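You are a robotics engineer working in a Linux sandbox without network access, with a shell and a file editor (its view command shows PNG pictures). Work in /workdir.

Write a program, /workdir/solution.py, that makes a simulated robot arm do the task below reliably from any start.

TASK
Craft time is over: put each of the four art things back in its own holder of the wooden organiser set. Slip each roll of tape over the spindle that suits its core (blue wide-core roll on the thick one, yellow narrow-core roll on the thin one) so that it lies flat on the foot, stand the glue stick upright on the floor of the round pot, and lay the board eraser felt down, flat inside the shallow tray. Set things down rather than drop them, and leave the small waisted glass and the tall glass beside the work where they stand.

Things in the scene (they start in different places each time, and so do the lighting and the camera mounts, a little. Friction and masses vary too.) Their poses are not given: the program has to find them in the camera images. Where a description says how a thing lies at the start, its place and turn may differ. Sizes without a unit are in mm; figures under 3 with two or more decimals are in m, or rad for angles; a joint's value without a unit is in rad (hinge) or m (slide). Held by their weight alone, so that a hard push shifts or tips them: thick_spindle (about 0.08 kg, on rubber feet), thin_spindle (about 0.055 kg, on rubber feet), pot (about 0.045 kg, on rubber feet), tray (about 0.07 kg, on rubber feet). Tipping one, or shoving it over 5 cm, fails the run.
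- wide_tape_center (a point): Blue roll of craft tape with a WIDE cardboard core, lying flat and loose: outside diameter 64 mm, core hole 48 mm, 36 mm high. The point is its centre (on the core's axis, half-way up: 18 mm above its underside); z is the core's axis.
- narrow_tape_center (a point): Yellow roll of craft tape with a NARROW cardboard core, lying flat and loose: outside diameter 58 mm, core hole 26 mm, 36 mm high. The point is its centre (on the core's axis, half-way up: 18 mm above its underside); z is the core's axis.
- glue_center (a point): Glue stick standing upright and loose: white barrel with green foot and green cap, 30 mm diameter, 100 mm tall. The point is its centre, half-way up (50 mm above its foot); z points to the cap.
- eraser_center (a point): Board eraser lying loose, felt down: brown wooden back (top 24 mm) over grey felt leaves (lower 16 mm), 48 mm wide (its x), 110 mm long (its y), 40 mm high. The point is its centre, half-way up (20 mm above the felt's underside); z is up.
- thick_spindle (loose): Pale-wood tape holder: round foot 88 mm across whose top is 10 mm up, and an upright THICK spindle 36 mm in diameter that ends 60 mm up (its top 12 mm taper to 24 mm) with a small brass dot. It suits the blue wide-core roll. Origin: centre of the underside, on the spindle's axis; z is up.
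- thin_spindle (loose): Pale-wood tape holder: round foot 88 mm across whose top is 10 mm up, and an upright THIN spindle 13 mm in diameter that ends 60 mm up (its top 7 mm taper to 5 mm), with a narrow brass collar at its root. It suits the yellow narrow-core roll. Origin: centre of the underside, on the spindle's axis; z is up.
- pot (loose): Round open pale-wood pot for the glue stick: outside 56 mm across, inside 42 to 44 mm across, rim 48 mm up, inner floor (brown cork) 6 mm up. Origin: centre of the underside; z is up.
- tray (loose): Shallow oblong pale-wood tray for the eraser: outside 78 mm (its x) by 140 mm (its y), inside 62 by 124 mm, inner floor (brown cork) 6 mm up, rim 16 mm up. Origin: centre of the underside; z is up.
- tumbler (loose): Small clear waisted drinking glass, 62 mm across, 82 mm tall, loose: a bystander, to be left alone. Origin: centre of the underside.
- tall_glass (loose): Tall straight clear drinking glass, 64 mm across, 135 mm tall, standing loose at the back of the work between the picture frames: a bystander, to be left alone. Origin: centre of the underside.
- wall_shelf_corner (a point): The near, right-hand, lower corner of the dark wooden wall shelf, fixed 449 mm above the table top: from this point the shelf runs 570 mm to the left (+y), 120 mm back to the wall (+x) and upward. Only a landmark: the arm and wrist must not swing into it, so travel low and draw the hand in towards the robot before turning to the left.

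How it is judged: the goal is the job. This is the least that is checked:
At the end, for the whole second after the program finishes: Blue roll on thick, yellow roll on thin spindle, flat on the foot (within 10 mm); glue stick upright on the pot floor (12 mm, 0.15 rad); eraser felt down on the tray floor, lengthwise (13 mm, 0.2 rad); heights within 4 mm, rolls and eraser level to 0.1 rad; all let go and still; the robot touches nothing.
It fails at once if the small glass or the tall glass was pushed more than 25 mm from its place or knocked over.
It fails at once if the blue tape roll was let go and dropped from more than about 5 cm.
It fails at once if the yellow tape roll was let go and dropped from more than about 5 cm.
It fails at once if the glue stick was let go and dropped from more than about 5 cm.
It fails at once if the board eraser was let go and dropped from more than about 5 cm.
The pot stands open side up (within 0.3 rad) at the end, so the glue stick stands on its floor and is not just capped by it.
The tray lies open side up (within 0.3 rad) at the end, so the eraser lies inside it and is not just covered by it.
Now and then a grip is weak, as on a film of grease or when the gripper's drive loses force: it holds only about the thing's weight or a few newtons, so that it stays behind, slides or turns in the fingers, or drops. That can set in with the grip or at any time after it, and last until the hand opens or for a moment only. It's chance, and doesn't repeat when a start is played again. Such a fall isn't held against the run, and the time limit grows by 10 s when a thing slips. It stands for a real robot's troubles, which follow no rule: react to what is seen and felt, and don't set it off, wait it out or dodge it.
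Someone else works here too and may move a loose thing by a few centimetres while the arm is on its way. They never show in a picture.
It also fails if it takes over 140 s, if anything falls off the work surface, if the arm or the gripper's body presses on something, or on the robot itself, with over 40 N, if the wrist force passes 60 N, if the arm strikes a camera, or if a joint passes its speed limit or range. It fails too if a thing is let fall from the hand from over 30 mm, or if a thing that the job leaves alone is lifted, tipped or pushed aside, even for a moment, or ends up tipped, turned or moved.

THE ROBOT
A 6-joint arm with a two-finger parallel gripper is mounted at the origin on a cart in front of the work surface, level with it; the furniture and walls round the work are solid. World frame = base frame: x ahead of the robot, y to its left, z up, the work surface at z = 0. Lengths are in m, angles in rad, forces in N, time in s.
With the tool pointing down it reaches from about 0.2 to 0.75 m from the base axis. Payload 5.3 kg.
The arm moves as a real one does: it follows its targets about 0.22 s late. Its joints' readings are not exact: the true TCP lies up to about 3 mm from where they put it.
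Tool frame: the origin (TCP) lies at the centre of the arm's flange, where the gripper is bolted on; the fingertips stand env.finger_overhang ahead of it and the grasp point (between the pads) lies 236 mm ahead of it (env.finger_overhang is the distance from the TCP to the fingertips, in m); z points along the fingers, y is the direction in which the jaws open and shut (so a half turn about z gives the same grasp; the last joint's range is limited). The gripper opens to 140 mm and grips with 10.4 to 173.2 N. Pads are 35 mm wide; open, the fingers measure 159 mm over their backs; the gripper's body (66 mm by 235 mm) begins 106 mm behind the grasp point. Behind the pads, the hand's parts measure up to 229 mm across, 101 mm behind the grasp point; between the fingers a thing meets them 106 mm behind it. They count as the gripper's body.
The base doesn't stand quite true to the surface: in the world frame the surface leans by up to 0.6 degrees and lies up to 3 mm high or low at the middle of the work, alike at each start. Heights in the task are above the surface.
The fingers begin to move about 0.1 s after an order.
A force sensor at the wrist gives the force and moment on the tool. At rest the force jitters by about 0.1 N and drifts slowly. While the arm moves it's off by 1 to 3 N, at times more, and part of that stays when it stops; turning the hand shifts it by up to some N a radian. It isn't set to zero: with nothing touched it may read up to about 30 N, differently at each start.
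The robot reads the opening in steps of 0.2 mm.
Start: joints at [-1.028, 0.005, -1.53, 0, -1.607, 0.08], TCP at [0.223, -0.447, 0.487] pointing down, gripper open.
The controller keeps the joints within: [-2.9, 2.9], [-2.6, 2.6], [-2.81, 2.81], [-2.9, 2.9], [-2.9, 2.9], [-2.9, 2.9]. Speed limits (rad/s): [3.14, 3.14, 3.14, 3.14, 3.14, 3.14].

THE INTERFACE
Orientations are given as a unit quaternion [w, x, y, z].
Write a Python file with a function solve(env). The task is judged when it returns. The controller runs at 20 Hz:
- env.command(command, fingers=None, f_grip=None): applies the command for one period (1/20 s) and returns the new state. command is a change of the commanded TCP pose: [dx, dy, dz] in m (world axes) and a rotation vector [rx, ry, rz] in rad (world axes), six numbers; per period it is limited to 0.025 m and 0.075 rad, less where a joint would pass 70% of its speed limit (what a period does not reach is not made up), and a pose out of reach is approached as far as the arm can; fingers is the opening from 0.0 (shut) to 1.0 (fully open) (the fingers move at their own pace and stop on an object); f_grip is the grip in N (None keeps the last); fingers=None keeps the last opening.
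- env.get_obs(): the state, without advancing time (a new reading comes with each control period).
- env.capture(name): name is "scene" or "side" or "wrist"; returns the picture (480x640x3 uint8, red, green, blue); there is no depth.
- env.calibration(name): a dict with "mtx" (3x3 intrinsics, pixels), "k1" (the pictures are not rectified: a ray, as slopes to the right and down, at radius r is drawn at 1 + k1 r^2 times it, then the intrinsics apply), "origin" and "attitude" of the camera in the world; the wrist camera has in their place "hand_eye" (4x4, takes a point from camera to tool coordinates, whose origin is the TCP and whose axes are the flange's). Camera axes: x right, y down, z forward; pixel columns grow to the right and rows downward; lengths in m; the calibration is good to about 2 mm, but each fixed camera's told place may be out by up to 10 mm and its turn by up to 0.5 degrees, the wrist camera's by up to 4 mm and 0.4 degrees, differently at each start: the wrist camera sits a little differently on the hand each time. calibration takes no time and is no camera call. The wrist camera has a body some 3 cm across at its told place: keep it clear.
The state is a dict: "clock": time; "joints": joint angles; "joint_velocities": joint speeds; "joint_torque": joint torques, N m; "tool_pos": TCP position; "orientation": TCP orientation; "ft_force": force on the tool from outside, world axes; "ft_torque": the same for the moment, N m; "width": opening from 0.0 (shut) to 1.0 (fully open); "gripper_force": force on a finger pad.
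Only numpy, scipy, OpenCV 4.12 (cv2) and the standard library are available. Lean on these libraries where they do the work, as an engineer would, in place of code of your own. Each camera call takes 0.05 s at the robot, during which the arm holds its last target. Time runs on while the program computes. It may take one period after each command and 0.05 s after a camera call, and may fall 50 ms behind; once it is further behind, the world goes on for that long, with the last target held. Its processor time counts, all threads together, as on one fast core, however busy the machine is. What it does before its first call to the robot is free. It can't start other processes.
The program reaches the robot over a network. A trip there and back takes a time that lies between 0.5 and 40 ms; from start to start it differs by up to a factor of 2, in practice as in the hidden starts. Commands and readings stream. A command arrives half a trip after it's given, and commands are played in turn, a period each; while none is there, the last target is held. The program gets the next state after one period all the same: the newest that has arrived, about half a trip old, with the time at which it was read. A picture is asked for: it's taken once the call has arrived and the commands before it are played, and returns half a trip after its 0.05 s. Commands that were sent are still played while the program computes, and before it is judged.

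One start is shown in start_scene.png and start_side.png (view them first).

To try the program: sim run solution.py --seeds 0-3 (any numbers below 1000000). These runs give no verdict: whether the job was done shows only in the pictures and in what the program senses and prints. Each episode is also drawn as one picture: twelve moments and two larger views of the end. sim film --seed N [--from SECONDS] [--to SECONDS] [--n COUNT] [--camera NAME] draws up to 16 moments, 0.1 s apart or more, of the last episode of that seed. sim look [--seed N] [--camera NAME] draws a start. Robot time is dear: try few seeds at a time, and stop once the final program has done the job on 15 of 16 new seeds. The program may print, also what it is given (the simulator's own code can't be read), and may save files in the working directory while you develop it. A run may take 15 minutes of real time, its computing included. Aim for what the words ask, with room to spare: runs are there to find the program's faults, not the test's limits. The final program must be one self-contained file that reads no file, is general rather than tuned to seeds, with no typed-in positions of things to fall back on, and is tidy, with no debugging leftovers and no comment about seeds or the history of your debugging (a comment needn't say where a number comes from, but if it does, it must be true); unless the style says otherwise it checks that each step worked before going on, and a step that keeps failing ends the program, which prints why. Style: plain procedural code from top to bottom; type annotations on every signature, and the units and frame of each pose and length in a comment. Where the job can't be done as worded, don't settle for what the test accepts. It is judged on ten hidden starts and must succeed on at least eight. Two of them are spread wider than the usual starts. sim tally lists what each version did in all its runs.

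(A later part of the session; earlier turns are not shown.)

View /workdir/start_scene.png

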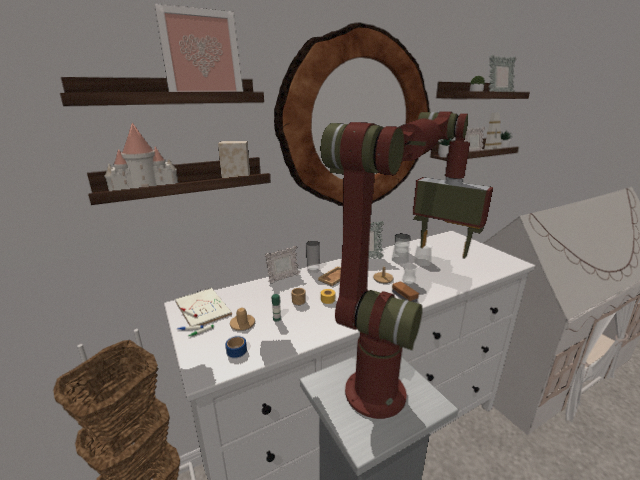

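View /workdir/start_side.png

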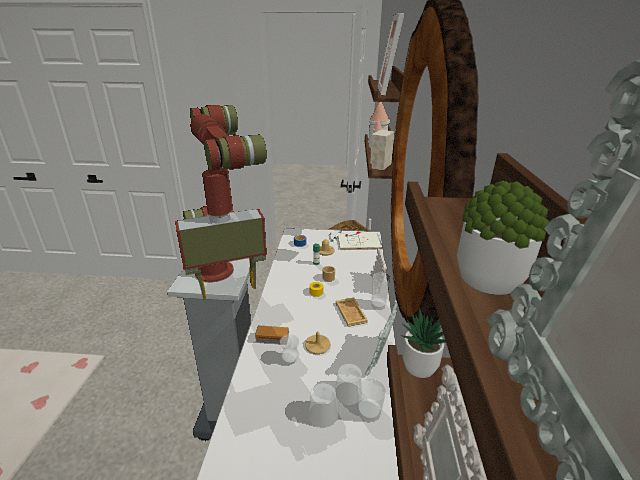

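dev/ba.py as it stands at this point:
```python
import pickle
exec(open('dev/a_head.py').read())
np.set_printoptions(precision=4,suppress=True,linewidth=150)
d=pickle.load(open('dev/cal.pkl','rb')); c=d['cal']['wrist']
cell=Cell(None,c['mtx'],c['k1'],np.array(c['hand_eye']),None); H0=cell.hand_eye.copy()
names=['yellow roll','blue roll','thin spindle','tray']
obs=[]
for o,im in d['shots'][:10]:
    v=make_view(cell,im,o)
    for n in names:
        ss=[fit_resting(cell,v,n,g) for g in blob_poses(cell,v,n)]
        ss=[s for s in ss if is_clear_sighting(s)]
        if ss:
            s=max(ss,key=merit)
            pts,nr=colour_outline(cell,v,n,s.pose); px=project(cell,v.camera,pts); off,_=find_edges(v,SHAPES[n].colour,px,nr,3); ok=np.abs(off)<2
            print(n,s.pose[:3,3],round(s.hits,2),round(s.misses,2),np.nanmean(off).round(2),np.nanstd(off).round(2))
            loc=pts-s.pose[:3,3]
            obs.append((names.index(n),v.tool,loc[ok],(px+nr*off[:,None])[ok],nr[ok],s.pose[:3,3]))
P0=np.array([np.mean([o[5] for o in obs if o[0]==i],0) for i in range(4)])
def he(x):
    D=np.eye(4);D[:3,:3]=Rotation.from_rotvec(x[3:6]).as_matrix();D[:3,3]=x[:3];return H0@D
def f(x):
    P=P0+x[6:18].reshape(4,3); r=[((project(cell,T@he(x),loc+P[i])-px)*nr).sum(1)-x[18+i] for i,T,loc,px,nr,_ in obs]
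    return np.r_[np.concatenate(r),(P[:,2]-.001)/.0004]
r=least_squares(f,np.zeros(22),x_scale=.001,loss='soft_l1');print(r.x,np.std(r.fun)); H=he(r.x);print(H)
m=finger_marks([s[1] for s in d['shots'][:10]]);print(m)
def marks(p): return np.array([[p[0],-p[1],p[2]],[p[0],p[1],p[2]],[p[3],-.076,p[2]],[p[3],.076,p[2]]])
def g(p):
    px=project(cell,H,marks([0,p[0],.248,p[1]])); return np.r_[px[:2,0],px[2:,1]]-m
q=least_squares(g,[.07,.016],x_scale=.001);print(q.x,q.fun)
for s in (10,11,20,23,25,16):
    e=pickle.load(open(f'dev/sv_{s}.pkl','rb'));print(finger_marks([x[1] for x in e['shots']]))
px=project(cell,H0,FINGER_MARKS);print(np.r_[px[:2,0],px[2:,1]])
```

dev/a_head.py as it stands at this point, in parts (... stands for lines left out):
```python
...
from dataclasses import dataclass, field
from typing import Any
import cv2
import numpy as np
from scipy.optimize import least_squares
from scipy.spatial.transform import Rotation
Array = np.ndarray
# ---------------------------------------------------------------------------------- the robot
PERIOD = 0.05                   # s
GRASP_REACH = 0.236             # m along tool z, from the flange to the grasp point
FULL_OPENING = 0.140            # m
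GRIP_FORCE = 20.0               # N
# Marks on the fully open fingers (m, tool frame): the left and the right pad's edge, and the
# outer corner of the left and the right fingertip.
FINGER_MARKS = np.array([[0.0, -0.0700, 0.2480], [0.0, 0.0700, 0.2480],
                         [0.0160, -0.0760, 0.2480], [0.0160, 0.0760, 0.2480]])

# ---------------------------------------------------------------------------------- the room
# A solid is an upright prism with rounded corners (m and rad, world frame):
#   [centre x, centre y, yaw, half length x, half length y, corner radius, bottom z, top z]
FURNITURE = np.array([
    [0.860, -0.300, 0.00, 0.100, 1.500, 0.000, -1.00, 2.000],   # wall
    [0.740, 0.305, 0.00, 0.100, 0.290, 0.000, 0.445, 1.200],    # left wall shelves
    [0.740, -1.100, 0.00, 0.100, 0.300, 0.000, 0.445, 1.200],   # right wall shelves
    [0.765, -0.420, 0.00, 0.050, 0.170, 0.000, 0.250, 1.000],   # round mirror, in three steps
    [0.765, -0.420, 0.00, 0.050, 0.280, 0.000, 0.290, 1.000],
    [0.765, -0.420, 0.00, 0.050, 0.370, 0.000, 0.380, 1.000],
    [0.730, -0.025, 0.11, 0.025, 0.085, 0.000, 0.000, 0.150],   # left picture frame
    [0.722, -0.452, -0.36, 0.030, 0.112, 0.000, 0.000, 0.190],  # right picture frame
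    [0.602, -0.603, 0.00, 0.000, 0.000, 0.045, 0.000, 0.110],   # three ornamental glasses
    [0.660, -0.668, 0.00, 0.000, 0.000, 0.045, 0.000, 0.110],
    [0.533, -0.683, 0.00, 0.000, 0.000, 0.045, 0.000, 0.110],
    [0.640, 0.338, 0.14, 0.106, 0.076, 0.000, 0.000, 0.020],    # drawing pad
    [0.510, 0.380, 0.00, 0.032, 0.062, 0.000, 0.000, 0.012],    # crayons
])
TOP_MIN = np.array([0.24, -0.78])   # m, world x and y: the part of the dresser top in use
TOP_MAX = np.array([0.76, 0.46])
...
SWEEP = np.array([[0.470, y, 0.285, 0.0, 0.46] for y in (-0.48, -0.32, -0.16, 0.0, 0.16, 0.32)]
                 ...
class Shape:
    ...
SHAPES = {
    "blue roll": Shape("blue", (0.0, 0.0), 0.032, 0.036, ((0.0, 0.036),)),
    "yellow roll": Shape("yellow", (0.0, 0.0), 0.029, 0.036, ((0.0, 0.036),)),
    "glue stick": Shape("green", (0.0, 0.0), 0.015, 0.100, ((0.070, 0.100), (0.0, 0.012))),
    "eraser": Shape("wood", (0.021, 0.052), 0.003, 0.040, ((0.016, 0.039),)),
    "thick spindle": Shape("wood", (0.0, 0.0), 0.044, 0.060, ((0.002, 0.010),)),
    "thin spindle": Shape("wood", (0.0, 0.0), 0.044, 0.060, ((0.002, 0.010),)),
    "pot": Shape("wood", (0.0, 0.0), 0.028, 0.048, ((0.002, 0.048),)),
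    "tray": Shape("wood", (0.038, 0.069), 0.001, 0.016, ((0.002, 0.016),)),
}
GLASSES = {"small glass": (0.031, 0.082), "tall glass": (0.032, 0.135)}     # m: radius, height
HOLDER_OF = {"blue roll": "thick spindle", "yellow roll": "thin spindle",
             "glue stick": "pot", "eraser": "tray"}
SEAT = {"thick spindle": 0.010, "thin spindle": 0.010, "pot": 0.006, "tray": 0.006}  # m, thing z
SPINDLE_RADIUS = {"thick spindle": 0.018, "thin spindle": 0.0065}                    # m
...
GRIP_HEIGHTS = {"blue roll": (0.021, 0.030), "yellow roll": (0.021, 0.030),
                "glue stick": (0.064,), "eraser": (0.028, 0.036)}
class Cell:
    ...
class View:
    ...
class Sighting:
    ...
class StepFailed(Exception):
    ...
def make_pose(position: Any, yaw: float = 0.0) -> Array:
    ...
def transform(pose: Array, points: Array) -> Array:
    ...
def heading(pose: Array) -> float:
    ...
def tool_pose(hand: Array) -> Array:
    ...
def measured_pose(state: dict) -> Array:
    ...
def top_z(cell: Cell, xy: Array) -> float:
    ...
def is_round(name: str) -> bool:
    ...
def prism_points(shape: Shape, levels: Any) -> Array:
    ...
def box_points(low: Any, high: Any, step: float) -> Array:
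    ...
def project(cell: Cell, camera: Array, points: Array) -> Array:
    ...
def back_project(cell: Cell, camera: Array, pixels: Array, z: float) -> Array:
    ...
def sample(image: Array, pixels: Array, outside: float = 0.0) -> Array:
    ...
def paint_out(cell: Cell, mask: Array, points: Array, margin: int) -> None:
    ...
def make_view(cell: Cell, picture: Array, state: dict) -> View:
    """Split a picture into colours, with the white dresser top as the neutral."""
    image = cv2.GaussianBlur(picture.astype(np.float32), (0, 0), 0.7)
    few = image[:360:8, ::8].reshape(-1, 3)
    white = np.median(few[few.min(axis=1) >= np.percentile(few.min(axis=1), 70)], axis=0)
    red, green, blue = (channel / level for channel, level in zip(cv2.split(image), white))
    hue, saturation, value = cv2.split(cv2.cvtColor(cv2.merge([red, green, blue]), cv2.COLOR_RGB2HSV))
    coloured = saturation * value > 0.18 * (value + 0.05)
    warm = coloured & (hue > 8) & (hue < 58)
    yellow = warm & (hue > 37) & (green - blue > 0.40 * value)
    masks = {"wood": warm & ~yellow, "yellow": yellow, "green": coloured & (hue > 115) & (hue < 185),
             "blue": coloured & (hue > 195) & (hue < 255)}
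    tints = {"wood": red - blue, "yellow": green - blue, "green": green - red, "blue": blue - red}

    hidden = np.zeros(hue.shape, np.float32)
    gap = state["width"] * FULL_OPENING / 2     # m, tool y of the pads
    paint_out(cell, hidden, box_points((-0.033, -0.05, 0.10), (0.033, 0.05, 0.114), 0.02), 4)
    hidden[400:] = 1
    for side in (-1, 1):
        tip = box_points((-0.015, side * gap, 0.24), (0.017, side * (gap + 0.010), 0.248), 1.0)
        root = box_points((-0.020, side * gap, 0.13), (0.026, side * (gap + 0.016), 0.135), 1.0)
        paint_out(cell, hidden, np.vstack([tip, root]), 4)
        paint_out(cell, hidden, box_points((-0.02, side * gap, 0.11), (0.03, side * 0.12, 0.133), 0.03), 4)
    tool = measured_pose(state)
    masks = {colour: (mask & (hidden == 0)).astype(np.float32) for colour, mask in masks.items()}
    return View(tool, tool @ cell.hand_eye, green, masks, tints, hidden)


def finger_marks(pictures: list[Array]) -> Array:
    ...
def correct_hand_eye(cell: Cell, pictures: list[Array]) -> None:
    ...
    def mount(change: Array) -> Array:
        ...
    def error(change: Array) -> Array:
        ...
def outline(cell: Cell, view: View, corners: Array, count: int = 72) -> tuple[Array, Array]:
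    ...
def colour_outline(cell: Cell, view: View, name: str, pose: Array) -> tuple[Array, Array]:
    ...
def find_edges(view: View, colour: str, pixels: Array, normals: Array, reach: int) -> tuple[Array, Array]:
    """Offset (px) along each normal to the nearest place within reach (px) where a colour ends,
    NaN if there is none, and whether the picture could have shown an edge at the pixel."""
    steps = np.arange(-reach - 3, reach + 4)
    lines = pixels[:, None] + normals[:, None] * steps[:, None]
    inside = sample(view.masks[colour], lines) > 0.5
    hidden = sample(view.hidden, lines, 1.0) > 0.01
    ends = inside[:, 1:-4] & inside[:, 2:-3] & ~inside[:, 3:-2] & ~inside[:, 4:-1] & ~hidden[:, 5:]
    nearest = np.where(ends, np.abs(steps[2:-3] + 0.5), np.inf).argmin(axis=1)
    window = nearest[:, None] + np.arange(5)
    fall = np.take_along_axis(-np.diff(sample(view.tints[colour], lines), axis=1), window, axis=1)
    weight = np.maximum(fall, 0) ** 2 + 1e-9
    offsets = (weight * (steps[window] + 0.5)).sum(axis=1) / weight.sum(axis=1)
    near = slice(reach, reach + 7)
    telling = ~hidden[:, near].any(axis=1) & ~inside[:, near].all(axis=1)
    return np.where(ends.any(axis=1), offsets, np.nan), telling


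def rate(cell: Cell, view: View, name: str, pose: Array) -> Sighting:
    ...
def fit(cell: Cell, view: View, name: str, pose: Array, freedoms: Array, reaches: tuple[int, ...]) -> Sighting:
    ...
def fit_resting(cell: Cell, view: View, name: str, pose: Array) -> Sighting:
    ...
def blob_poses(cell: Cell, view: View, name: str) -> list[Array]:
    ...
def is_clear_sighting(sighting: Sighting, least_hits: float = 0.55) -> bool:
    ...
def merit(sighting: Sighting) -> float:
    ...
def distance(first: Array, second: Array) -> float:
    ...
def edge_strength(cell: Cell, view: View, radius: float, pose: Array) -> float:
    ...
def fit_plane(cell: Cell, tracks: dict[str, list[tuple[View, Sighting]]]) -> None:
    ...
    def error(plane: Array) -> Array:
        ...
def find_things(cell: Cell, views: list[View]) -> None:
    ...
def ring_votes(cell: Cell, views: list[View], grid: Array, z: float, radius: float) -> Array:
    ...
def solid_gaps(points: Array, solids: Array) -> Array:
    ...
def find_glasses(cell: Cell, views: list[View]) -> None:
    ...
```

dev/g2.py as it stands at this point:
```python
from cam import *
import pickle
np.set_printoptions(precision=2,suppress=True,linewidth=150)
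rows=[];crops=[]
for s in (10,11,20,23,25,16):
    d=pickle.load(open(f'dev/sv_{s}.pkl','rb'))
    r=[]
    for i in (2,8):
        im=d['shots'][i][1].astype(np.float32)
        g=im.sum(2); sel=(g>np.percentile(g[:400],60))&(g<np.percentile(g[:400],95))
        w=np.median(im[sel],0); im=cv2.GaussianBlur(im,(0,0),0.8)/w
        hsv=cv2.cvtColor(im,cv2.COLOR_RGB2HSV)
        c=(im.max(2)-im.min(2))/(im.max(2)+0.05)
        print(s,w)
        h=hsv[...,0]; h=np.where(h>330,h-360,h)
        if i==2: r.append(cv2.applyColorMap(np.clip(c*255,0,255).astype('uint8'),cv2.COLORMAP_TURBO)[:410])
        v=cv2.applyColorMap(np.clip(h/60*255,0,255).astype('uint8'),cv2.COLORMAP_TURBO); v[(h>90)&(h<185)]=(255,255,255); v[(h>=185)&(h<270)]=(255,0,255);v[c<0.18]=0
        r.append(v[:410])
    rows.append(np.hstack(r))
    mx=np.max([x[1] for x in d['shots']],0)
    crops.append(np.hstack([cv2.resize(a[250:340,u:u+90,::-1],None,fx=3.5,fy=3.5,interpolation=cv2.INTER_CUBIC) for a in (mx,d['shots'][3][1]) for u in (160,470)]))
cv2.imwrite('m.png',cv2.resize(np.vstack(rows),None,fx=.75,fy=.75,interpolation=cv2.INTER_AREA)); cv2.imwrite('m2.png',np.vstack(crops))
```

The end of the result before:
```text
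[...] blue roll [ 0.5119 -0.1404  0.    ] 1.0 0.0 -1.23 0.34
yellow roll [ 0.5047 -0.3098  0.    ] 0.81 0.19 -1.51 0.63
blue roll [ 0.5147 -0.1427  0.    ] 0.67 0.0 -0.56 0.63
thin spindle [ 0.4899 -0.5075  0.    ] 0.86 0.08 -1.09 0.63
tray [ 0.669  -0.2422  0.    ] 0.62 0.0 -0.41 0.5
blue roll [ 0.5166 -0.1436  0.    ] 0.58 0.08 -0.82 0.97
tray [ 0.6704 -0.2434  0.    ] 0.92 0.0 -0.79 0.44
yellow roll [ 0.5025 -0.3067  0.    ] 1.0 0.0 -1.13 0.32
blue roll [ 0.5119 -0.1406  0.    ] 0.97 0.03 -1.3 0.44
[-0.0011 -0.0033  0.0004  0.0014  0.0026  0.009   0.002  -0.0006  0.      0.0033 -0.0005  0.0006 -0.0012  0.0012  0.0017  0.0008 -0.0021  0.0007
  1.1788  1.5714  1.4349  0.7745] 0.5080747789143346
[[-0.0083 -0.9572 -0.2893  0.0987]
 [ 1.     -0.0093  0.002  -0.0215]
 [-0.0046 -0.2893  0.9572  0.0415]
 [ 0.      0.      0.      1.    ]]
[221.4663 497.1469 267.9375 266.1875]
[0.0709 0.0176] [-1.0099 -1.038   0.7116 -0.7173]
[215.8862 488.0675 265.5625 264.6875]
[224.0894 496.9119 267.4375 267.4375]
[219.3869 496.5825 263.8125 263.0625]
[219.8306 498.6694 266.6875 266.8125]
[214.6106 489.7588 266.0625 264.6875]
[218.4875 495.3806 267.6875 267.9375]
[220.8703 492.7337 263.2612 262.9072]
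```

```bash
cd /workdir; python3 - <<'E'
s=open('dev/a_head.py').read()
s=s.replace("""FINGER_MARKS = np.array([[0.0, -0.0700, 0.2480], [0.0, 0.0700, 0.2480],
                         [0.0160, -0.0760, 0.2480], [0.0160, 0.0760, 0.2480]])""","""FINGER_MARKS = np.array([[0.0, -0.0708, 0.248], [0.0, 0.0708, 0.248],
                         [0.0176, -0.076, 0.248], [0.0176, 0.076, 0.248]])
EDGE_BLEED = 0.8                # px by which the bright top eats into an outline""")
s=s.replace("/ weight.sum(axis=1)\n","/ weight.sum(axis=1) + EDGE_BLEED\n")
open('dev/a_head.py','w').write(s)
E
cat > dev/t1.py <<'E'
import pickle,time,sys
exec(open('dev/a_head.py').read())
np.set_printoptions(precision=4,suppress=True,linewidth=150)
BOTTOM={'small glass':.022,'tall glass':.026}
def DEBUG(name,votes,grid):
    S=votes.copy();pk=[]
    for _ in range(3):
        i=np.unravel_index(S.argmax(),S.shape);pk.append((*grid[i].round(3).tolist(),round(float(S[i]),2)));S[np.linalg.norm(grid-grid[i],axis=2)<.03]=0
    print('  ',name,pk)
ims=[]
for s in (10,11,20,23,25,16):
    d=pickle.load(open(f'dev/sv_{s}.pkl','rb')); c=d['cal']['wrist']
    cell=Cell(None,c['mtx'],c['k1'],np.array(c['hand_eye']),None)
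    t=time.process_time()
    correct_hand_eye(cell,[x[1] for x in d['shots']])
    views=[make_view(cell,im,o) for o,im in d['shots']]; t1=time.process_time()
    find_things(cell,views); t2=time.process_time(); find_glasses(cell,views)
    print(s,t1-t,t2-t1,time.process_time()-t2,cell.plane, top_z(cell,np.array([.35,-.31])))
    print({n:round(float(np.mean([edge_strength(cell,v,.018,cell.poses[n])-edge_strength(cell,v,.0065,cell.poses[n]) for v in views if rate(cell,v,n,cell.poses[n]).hits>.6])),3) for n in SPINDLE_RADIUS})
    for g in cell.glasses:
        grid=np.dstack(np.meshgrid(g[0]+.00125*np.arange(-48,48),g[1]+.00125*np.arange(-48,48),indexing='ij'))
        print(np.array([[ring_votes(cell,views,grid,z,r)[47:50,47:50].max() for r in np.arange(.018,.034,.002)] for z in (0,.006,.012,.018)]).round(2))
    for b in np.arange(.062,.08,.003):
        SHAPES['g']=Shape('green',(0.,0.),.015,.1,((b,.1),)); r=[fit_resting(cell,v,'g',cell.poses['glue stick']) for v in views]; r=[x for x in r if x.hits>.6]
        print(round(b,3),np.mean([x.hits for x in r]).round(2),np.std([x.pose[:2,3] for x in r],0)*1e3,end=' | ')
    del SHAPES['g'];print()
    for i in (2,7):
        v=views[i]; im=d['shots'][i][1][...,::-1].copy(); im[v.hidden>0]=im[v.hidden>0]//2+np.array([0,0,60],'u1'); im=cv2.resize(im,None,fx=1,fy=1)
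        for n,p in cell.poses.items():
            px=project(cell,v.camera,colour_outline(cell,v,n,p)[0])
            for q in px: cv2.circle(im,tuple(np.round(q).astype(int).tolist()),0,(0,0,255))
            cv2.putText(im,n,tuple(px.mean(0).astype(int).tolist()),0,.4,(255,0,0))
        for g in cell.glasses:
            for q in project(cell,v.camera,prism_points(Shape('',(0,0),g[5],0,()),[g[7]])+[g[0],g[1],0]): cv2.circle(im,tuple(np.round(q).astype(int).tolist()),1,(0,255,0))
        ims.append(im[:420])
cv2.imwrite('m.png',np.vstack([np.hstack(ims[i:i+3]) for i in (0,3,6,9)]))
E
python3 dev/t1.py
```

View /workdir/m.png

```text
   small glass [(0.422, -0.544, 0.89), (0.639, -0.065, 0.51), (0.595, 0.316, 0.28)]
   tall glass [(0.639, -0.066, 0.83), (0.519, -0.619, 0.39), (0.658, -0.172, 0.31)]
10 0.20761550000000017 0.8479838429999997 1.4777519150000002 [-0.0033  0.0041  0.0005] -0.0020037138006334223
{'thick spindle': 0.07, 'thin spindle': -0.1}
[[0.64 0.62 0.55 0.53 0.45 0.41 0.36 0.31 0.27]
 [0.68 0.63 0.58 0.53 0.48 0.43 0.38 0.32 0.26]
 [0.67 0.63 0.57 0.54 0.52 0.49 0.42 0.34 0.26]
 [0.6  0.55 0.55 0.52 0.57 0.54 0.47 0.36 0.25]]
[[0.37 0.43 0.44 0.51 0.59 0.65 0.64 0.5  0.28]
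 [0.4  0.54 0.59 0.53 0.6  0.63 0.67 0.6  0.39]
 [0.37 0.53 0.64 0.66 0.66 0.65 0.6  0.51 0.36]
 [0.31 0.47 0.61 0.68 0.69 0.64 0.54 0.41 0.31]]
0.062 0.75 [0.9739 1.6152] | 0.065 0.84 [1.0214 1.11  ] | 0.068 0.9 [0.9543 1.0033] | 0.071 0.93 [1.0061 1.0976] | 0.074 0.94 [1.0366 1.4618] | 0.077 0.95 [1.079  1.8548] | 0.08 0.92 [1.1619 2.2603] | 
   small glass [(0.415, -0.502, 0.83), (0.711, -0.198, 0.36), (0.344, 0.364, 0.31)]
   tall glass [(0.714, -0.196, 0.88), (0.459, -0.249, 0.32), (0.715, -0.258, 0.32)]
11 0.37404180000000053 1.168667363 1.0652739560000004 [-0.0067  0.0084 -0.0053] -0.0021149046486990883
{'thick spindle': 0.064, 'thin spindle': -0.112}
[[0.43 0.44 0.45 0.46 0.48 0.47 0.43 0.36 0.25]
 [0.44 0.44 0.47 0.52 0.59 0.56 0.49 0.41 0.25]
 [0.43 0.46 0.49 0.54 0.64 0.66 0.59 0.44 0.25]
 [0.37 0.47 0.57 0.58 0.64 0.67 0.64 0.5  0.31]]
[[0.28 0.39 0.44 0.5  0.55 0.63 0.69 0.6  0.4 ]
 [0.34 0.51 0.53 0.54 0.6  0.62 0.68 0.63 0.44]
 [0.33 0.42 0.57 0.66 0.66 0.56 0.54 0.47 0.37]
 [0.24 0.33 0.47 0.61 0.63 0.53 0.42 0.37 0.33]]
0.062 0.69 [1.4279 2.7136] | 0.065 0.79 [1.1965 1.9483] | 0.068 0.92 [1.0637 1.5015] | 0.071 0.95 [0.9636 1.7626] | 0.074 0.95 [0.9537 2.4465] | 0.077 0.95 [0.9685 3.1835] | 0.08 0.94 [0.89   3.9228] | 
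   small glass [(0.42, -0.549, 0.86), (0.715, -0.179, 0.34), (0.74, -0.214, 0.3)]
   tall glass [(0.714, -0.18, 0.86), (0.422, -0.141, 0.33), (0.518, -0.619, 0.29)]
20 0.16870978999999942 0.7200612530000008 1.194173352 [-0.0032  0.0025 -0.    ] -0.0023001525702513715
{'thick spindle': 0.08, 'thin spindle': -0.066}
[[0.4  0.44 0.49 0.47 0.41 0.35 0.32 0.3  0.25]
 [0.41 0.46 0.5  0.46 0.45 0.41 0.36 0.28 0.22]
 [0.35 0.42 0.46 0.47 0.5  0.48 0.39 0.27 0.18]
 [0.25 0.29 0.37 0.46 0.53 0.55 0.45 0.27 0.13]]
[[0.34 0.4  0.42 0.44 0.53 0.57 0.55 0.5  0.38]
 [0.42 0.56 0.56 0.49 0.48 0.5  0.59 0.54 0.37]
 [0.36 0.52 0.54 0.64 0.66 0.55 0.46 0.39 0.28]
 [0.25 0.33 0.47 0.61 0.66 0.53 0.39 0.29 0.21]]
0.062 0.68 [0.7288 1.8618] | 0.065 0.71 [0.7996 1.5779] | 0.068 0.84 [0.7218 1.5299] | 0.071 0.95 [0.6422 1.6821] | 0.074 0.96 [0.4744 1.9816] | 0.077 0.95 [0.4237 2.2795] | 0.08 0.92 [0.4134 2.5043] | 
   small glass [(0.455, -0.516, 0.76), (0.439, -0.591, 0.37), (0.501, -0.74, 0.34)]
   tall glass [(0.645, -0.069, 0.81), (0.715, -0.629, 0.31), (0.56, 0.319, 0.3)]
23 0.14755784400000138 0.8513161539999992 1.3133072860000006 [-0.0058  0.0074 -0.0021] -0.002540458928630596
{'thick spindle': 0.07, 'thin spindle': -0.066}
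[[0.42 0.42 0.37 0.37 0.35 0.38 0.38 0.34 0.28]
 [0.4  0.41 0.4  0.42 0.46 0.45 0.4  0.35 0.28]
 [0.39 0.38 0.38 0.44 0.54 0.56 0.48 0.36 0.27]
 [0.34 0.35 0.4  0.51 0.54 0.58 0.52 0.4  0.3 ]]
[[0.34 0.41 0.44 0.42 0.51 0.54 0.56 0.46 0.28]
 [0.34 0.53 0.6  0.48 0.51 0.52 0.59 0.49 0.33]
 [0.31 0.48 0.58 0.59 0.58 0.59 0.52 0.41 0.28]
 [0.29 0.39 0.5  0.6  0.61 0.54 0.46 0.35 0.24]]
0.062 0.75 [1.1068 1.0511] | 0.065 0.86 [1.0457 0.8963] | 0.068 0.98 [0.9669 0.7368] | 0.071 1.0 [0.9745 0.8709] | 0.074 1.0 [0.9612 1.1227] | 0.077 1.0 [0.9447 1.3742] | 0.08 1.0 [0.907  1.5768] | 
   small glass [(0.318, -0.605, 0.53), (0.712, -0.194, 0.38), (0.362, 0.367, 0.38)]
   tall glass [(0.716, -0.194, 0.9), (0.351, 0.369, 0.38), (0.561, -0.141, 0.29)]
25 0.1798741849999992 0.8320093010000029 1.1781099339999983 [-0.0023  0.0019 -0.0016] -0.0011380770832872364
{'thick spindle': 0.059, 'thin spindle': -0.084}
[[0.29 0.33 0.35 0.35 0.34 0.3  0.24 0.2  0.18]
 [0.3  0.26 0.32 0.38 0.42 0.4  0.34 0.26 0.19]
 [0.27 0.32 0.37 0.42 0.44 0.41 0.38 0.31 0.23]
 [0.17 0.32 0.43 0.43 0.46 0.47 0.4  0.34 0.26]]
[[0.32 0.4  0.46 0.49 0.56 0.62 0.66 0.6  0.47]
 [0.34 0.52 0.56 0.57 0.6  0.6  0.68 0.64 0.48]
 [0.26 0.35 0.52 0.64 0.66 0.61 0.53 0.47 0.39]
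 [0.26 0.31 0.39 0.53 0.61 0.54 0.44 0.38 0.32]]
0.062 0.74 [0.7901 2.5534] | 0.065 0.76 [0.8052 1.93  ] | 0.068 0.85 [0.8053 1.5873] | 0.071 0.88 [0.821  1.9978] | 0.074 0.92 [0.8269 2.6198] | 0.077 0.93 [0.8143 3.1763] | 0.08 0.89 [0.8346 3.7461] | 
Traceback (most recent call last):
  File "/workdir/dev/t1.py", line 17, in <module>
    find_things(cell,views); t2=time.process_time(); find_glasses(cell,views)
    ~~~~~~~~~~~^^^^^^^^^^^^
  File "<string>", line 438, in find_things
StepFailed: the yellow roll was not seen
```

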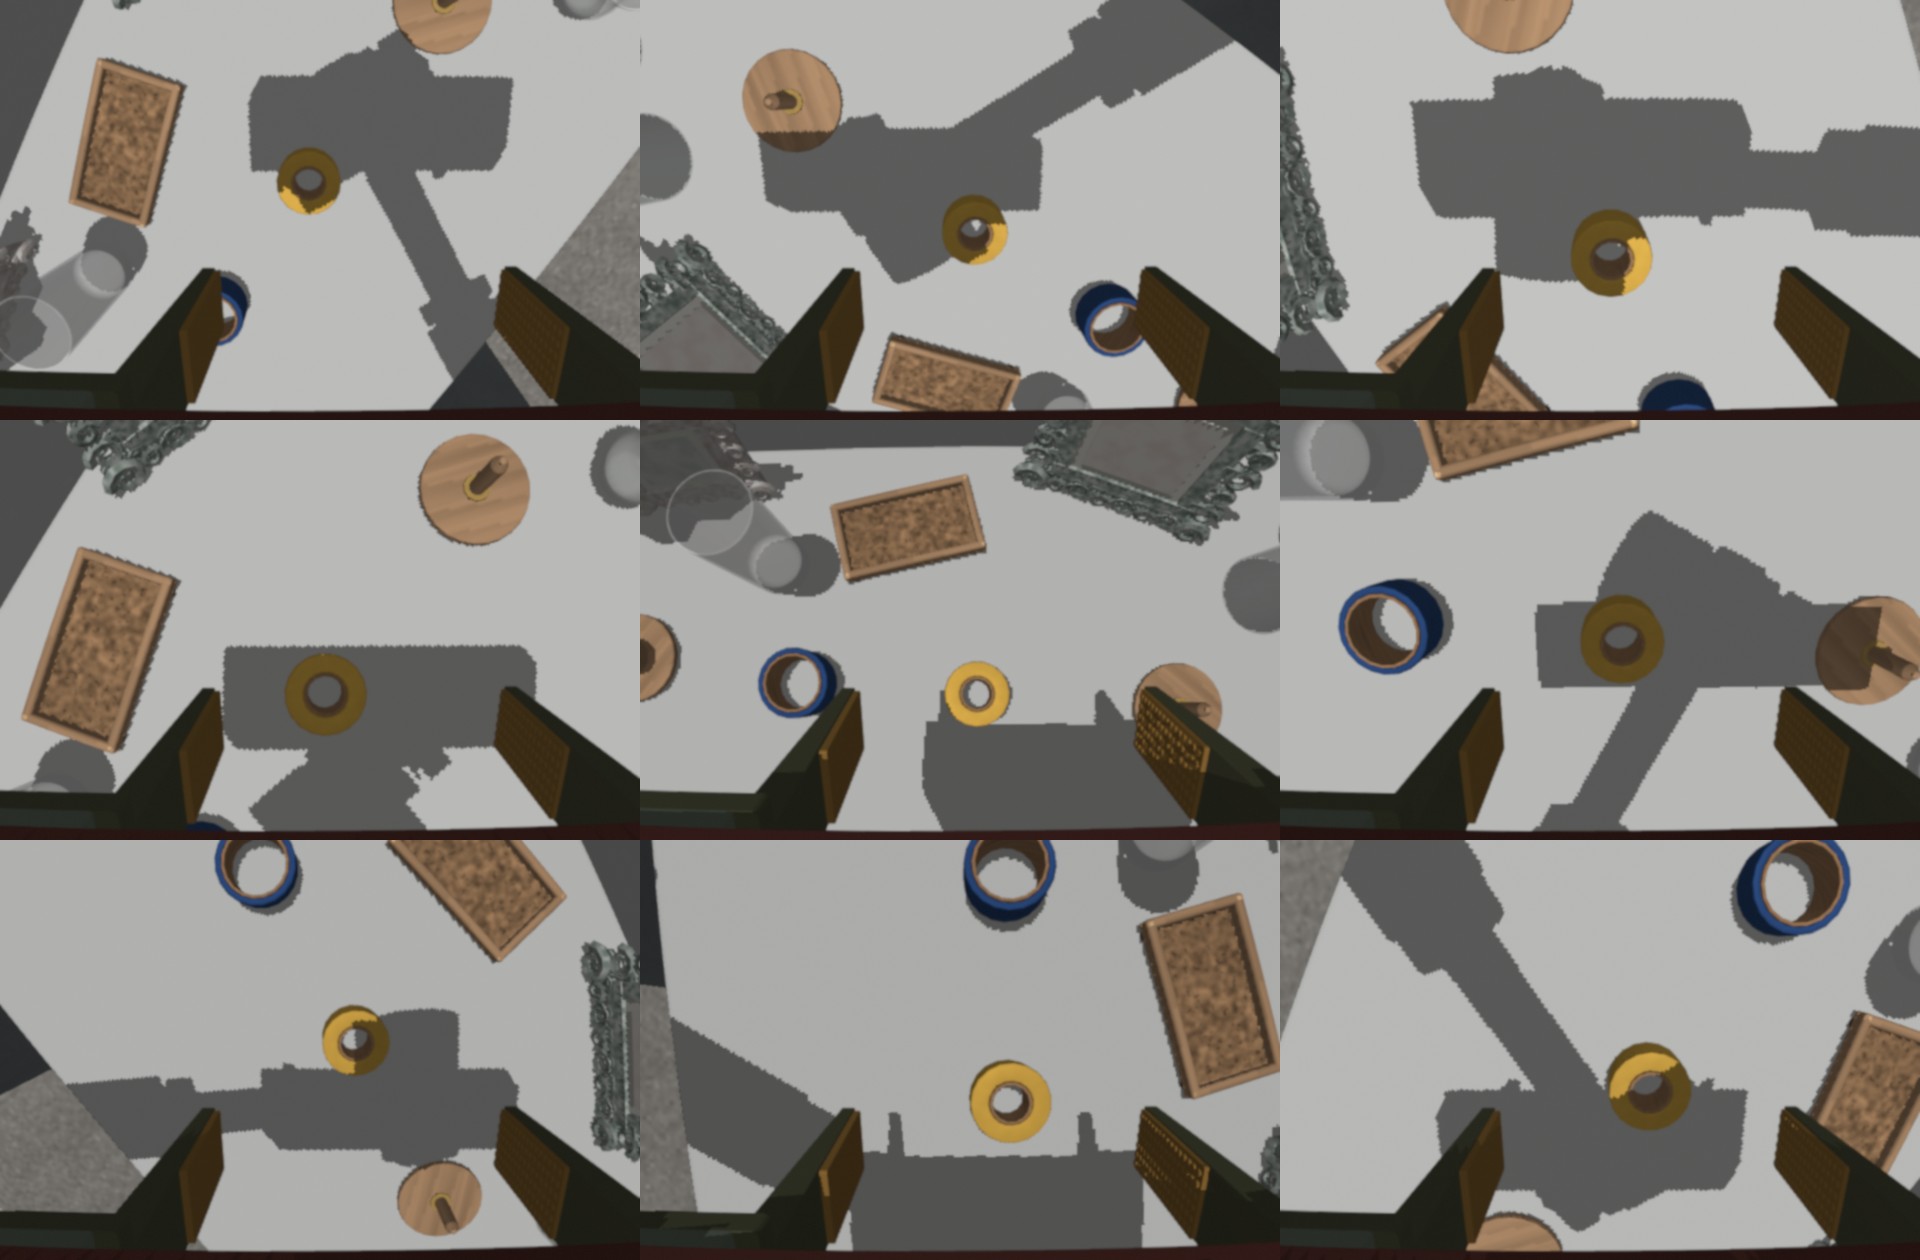

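```bash
cd /workdir; cat > dev/t2.py <<'E'
import pickle,time,sys
exec(open('dev/a_head.py').read())
d=pickle.load(open(f'dev/sv_16.pkl','rb')); c=d['cal']['wrist']
cell=Cell(None,c['mtx'],c['k1'],np.array(c['hand_eye']),None)
correct_hand_eye(cell,[x[1] for x in d['shots']])
a=[];b=[]
for i in (4,5,6):
    o,im=d['shots'][i]; v=make_view(cell,im,o); a.append(im[...,::-1]); 
    m=v.masks; b.append((np.dstack([m['blue']+v.hidden*.3,m['green']+m['yellow']+.4*m['wood']+v.hidden*.3,m['yellow']+.7*m['wood']+v.hidden*.3])*255).astype('u1'))
    print([(s.hits,s.misses) for s in [fit_resting(cell,v,'yellow roll',g) for g in blob_poses(cell,v,'yellow roll')]])
cv2.imwrite('m.png',np.vstack([np.hstack(a),np.hstack(b)]))
E
python3 dev/t2.py
```

View /workdir/m.png

```text
[]
[]
[(0.18055555555555555, 0.8194444444444444)]
```

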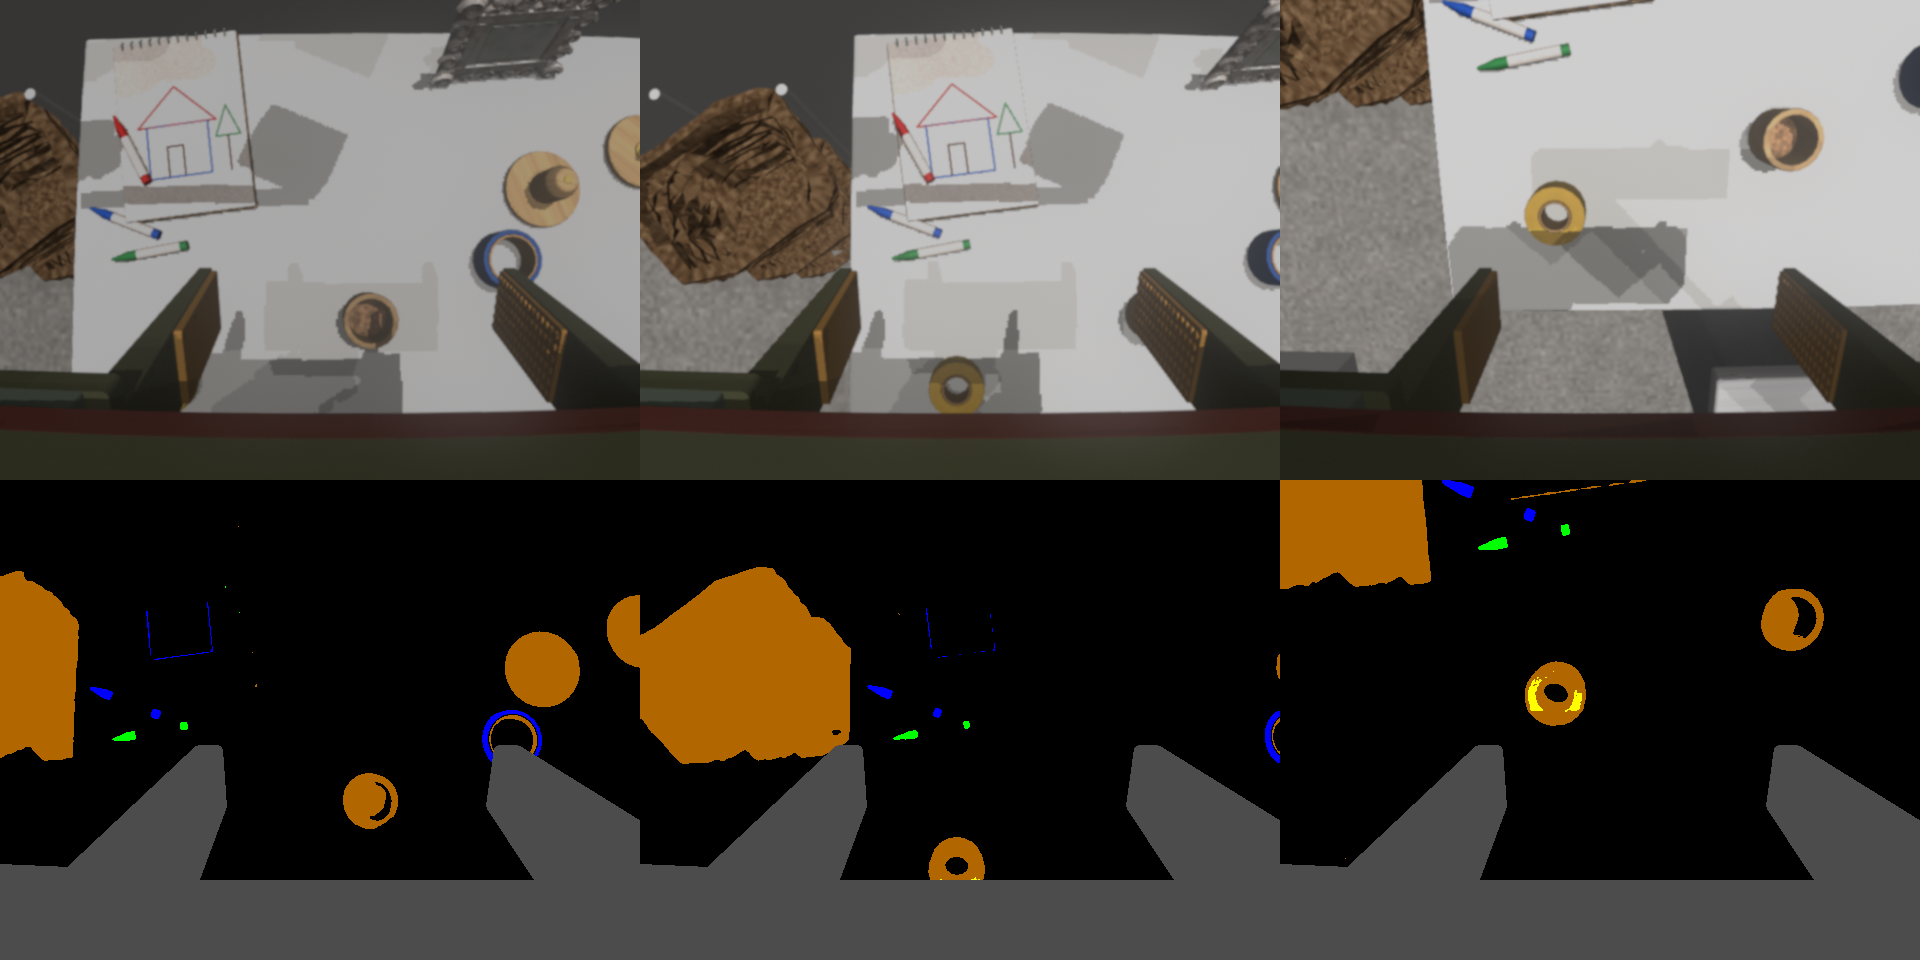

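```bash
cd /workdir; cat > dev/t3.py <<'E'
import pickle,time,sys
src=open('dev/a_head.py').read()
exec(src.replace('0.40 * value','0.30 * value').replace('hue > 37','hue > 40'))
np.set_printoptions(precision=2,suppress=True,linewidth=170)
for s in (10,11,20,23,25,16):
    d=pickle.load(open(f'dev/sv_{s}.pkl','rb')); c=d['cal']['wrist']
    cell=Cell(None,c['mtx'],c['k1'],np.array(c['hand_eye']),None)
    correct_hand_eye(cell,[x[1] for x in d['shots']])
    views=[make_view(cell,im,o) for o,im in d['shots']]
    find_things(cell,views); acc={n:[] for n in list(SHAPES)+['top']}
    for v in views:
        g=v.grey; b=g-v.tints['yellow']; r=g-v.tints['green']; h,sa,va=cv2.split(cv2.cvtColor(cv2.merge([r,g,b]),cv2.COLOR_RGB2HSV)); F=np.dstack([h,sa*va,sa,va,(g-b)/va])
        allm=np.zeros(h.shape,'u1')
        for n,p in cell.poses.items():
            m=np.zeros(h.shape,'u1'); cv2.fillConvexPoly(m,project(cell,v.camera,colour_outline(cell,v,n,p)[0]).round().astype('i4'),1); allm|=cv2.dilate(m,np.ones((41,41)))&~cv2.dilate(m,np.ones((11,11)))&1
            if rate(cell,v,n,p).hits<.4: continue
            m=cv2.erode(m,np.ones((5,5)))-cv2.erode(m,np.ones((9,9))); acc[n].append(F[(m>0)&(v.hidden==0)])
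        acc['top'].append(F[(allm>0)&(v.hidden==0)&(cv2.dilate(sum(v.masks.values()),np.ones((9,9)))==0)])
    print(s,'hue | chroma | sat | (g-b)/v')
    for n,a in acc.items():
        a=np.vstack(a); q=np.percentile(a,[3,50,97] if n!='top' else [50,90,99],axis=0); print(f'  {n:14}',q[:,0].round(),q[:,1],q[:,2],q[:,4])
E
python3 dev/t3.py
```

```text
10 hue | chroma | sat | (g-b)/v
  blue roll      [216. 218. 241.] [0.08 0.22 0.41] [0.15 0.6  0.69] [-0.42 -0.38 -0.1 ]
  yellow roll    [39. 41. 45.] [0.14 0.6  0.7 ] [0.19 0.64 0.68] [0.13 0.44 0.48]
  glue stick     [138. 151. 153.] [0.02 0.11 0.2 ] [0.04 0.4  0.44] [0.02 0.19 0.21]
  eraser         [21. 24. 61.] [0.07 0.22 0.41] [0.26 0.52 0.54] [0.09 0.21 0.28]
  thick spindle  [30. 31. 32.] [0.13 0.34 0.38] [0.21 0.4  0.41] [0.1  0.21 0.22]
  thin spindle   [30. 31. 32.] [0.15 0.32 0.38] [0.17 0.4  0.42] [0.09 0.21 0.22]
  pot            [29. 31. 32.] [0.04 0.25 0.39] [0.05 0.4  0.42] [0.02 0.21 0.22]
  tray           [30. 31. 33.] [0.15 0.35 0.39] [0.18 0.4  0.41] [0.09 0.21 0.22]
  top            [140. 319. 356.] [0.   0.   0.01] [0.   0.   0.01] [0.   0.   0.01]
11 hue | chroma | sat | (g-b)/v
  blue roll      [217. 219. 239.] [0.08 0.22 0.38] [0.18 0.58 0.7 ] [-0.44 -0.38 -0.14]
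  yellow roll    [39. 42. 43.] [0.07 0.59 0.65] [0.1  0.65 0.7 ] [0.07 0.45 0.5 ]
  glue stick     [130. 153. 155.] [0.03 0.11 0.19] [0.06 0.39 0.44] [0.03 0.17 0.2 ]
  eraser         [24. 26. 26.] [0.1  0.3  0.37] [0.43 0.53 0.55] [0.18 0.23 0.24]
  thick spindle  [29. 30. 31.] [0.16 0.3  0.41] [0.31 0.4  0.42] [0.15 0.2  0.21]
  thin spindle   [28. 30. 30.] [0.14 0.37 0.42] [0.19 0.4  0.41] [0.09 0.2  0.21]
  pot            [28. 30. 31.] [0.03 0.2  0.38] [0.07 0.4  0.43] [0.03 0.2  0.22]
  tray           [29. 30. 32.] [0.15 0.33 0.39] [0.34 0.41 0.42] [0.17 0.2  0.21]
  top            [116. 319. 356.] [0.   0.01 0.05] [0.   0.01 0.08] [0.   0.01 0.07]
20 hue | chroma | sat | (g-b)/v
  blue roll      [218. 221. 245.] [0.07 0.24 0.37] [0.15 0.43 0.63] [-0.4  -0.3  -0.12]
  yellow roll    [39. 40. 41.] [0.18 0.48 0.74] [0.4  0.64 0.68] [0.26 0.43 0.46]
  glue stick     [145. 153. 155.] [0.04 0.09 0.19] [0.11 0.37 0.44] [0.06 0.17 0.2 ]
  eraser         [21. 23. 24.] [0.1  0.27 0.35] [0.21 0.46 0.54] [0.07 0.17 0.22]
  thick spindle  [31. 32. 33.] [0.12 0.28 0.32] [0.19 0.36 0.4 ] [0.1  0.2  0.21]
  thin spindle   [31. 33. 33.] [0.08 0.27 0.33] [0.16 0.36 0.4 ] [0.09 0.2  0.22]
  pot            [30. 32. 33.] [0.03 0.21 0.31] [0.04 0.35 0.4 ] [0.02 0.19 0.22]
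  tray           [31. 32. 33.] [0.12 0.28 0.32] [0.22 0.36 0.4 ] [0.12 0.2  0.22]
  top            [142. 331. 357.] [0.   0.   0.02] [0.   0.01 0.04] [0.   0.   0.03]
23 hue | chroma | sat | (g-b)/v
  blue roll      [216. 218. 236.] [0.07 0.15 0.35] [0.21 0.52 0.66] [-0.4  -0.33 -0.18]
  yellow roll    [40. 41. 42.] [0.18 0.53 0.64] [0.4  0.63 0.67] [0.27 0.43 0.46]
  glue stick     [140. 152. 154.] [0.02 0.13 0.2 ] [0.06 0.37 0.4 ] [0.04 0.17 0.19]
  eraser         [23. 25. 26.] [0.08 0.24 0.37] [0.18 0.53 0.55] [0.07 0.22 0.24]
  thick spindle  [33. 34. 35.] [0.1  0.2  0.32] [0.19 0.39 0.4 ] [0.1  0.22 0.23]
  thin spindle   [32. 34. 35.] [0.09 0.16 0.21] [0.17 0.39 0.4 ] [0.1  0.22 0.23]
  pot            [30. 34. 35.] [0.05 0.19 0.32] [0.09 0.38 0.4 ] [0.05 0.21 0.23]
  tray           [33. 35. 36.] [0.13 0.27 0.32] [0.32 0.38 0.4 ] [0.18 0.22 0.23]
  top            [153. 316. 358.] [0.   0.01 0.02] [0.   0.02 0.03] [0.   0.01 0.02]
25 hue | chroma | sat | (g-b)/v
  blue roll      [ 26. 217. 251.] [0.04 0.23 0.37] [0.09 0.53 0.67] [-0.4  -0.33  0.03]
  yellow roll    [41. 42. 42.] [0.23 0.48 0.59] [0.5  0.65 0.67] [0.34 0.45 0.48]
  glue stick     [145. 147. 149.] [0.05 0.14 0.21] [0.17 0.39 0.41] [0.1  0.21 0.22]
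  eraser         [21. 25. 26.] [0.1  0.28 0.34] [0.25 0.53 0.54] [0.09 0.22 0.23]
  thick spindle  [28. 29. 30.] [0.17 0.29 0.38] [0.33 0.4  0.4 ] [0.15 0.19 0.2 ]
  thin spindle   [27. 29. 29.] [0.17 0.32 0.37] [0.23 0.39 0.4 ] [0.11 0.19 0.19]
  pot            [28. 29. 31.] [0.07 0.29 0.37] [0.14 0.39 0.41] [0.07 0.19 0.2 ]
  tray           [28. 29. 30.] [0.13 0.25 0.37] [0.3  0.4  0.41] [0.14 0.19 0.2 ]
  top            [189. 336. 357.] [0.   0.   0.01] [0.   0.01 0.01] [-0.    0.    0.01]
Traceback (most recent call last):
  File "/workdir/dev/t3.py", line 10, in <module>
    find_things(cell,views); acc={n:[] for n in list(SHAPES)+['top']}
    ~~~~~~~~~~~^^^^^^^^^^^^
  File "<string>", line 438, in find_things
StepFailed: the yellow roll was not seen
```

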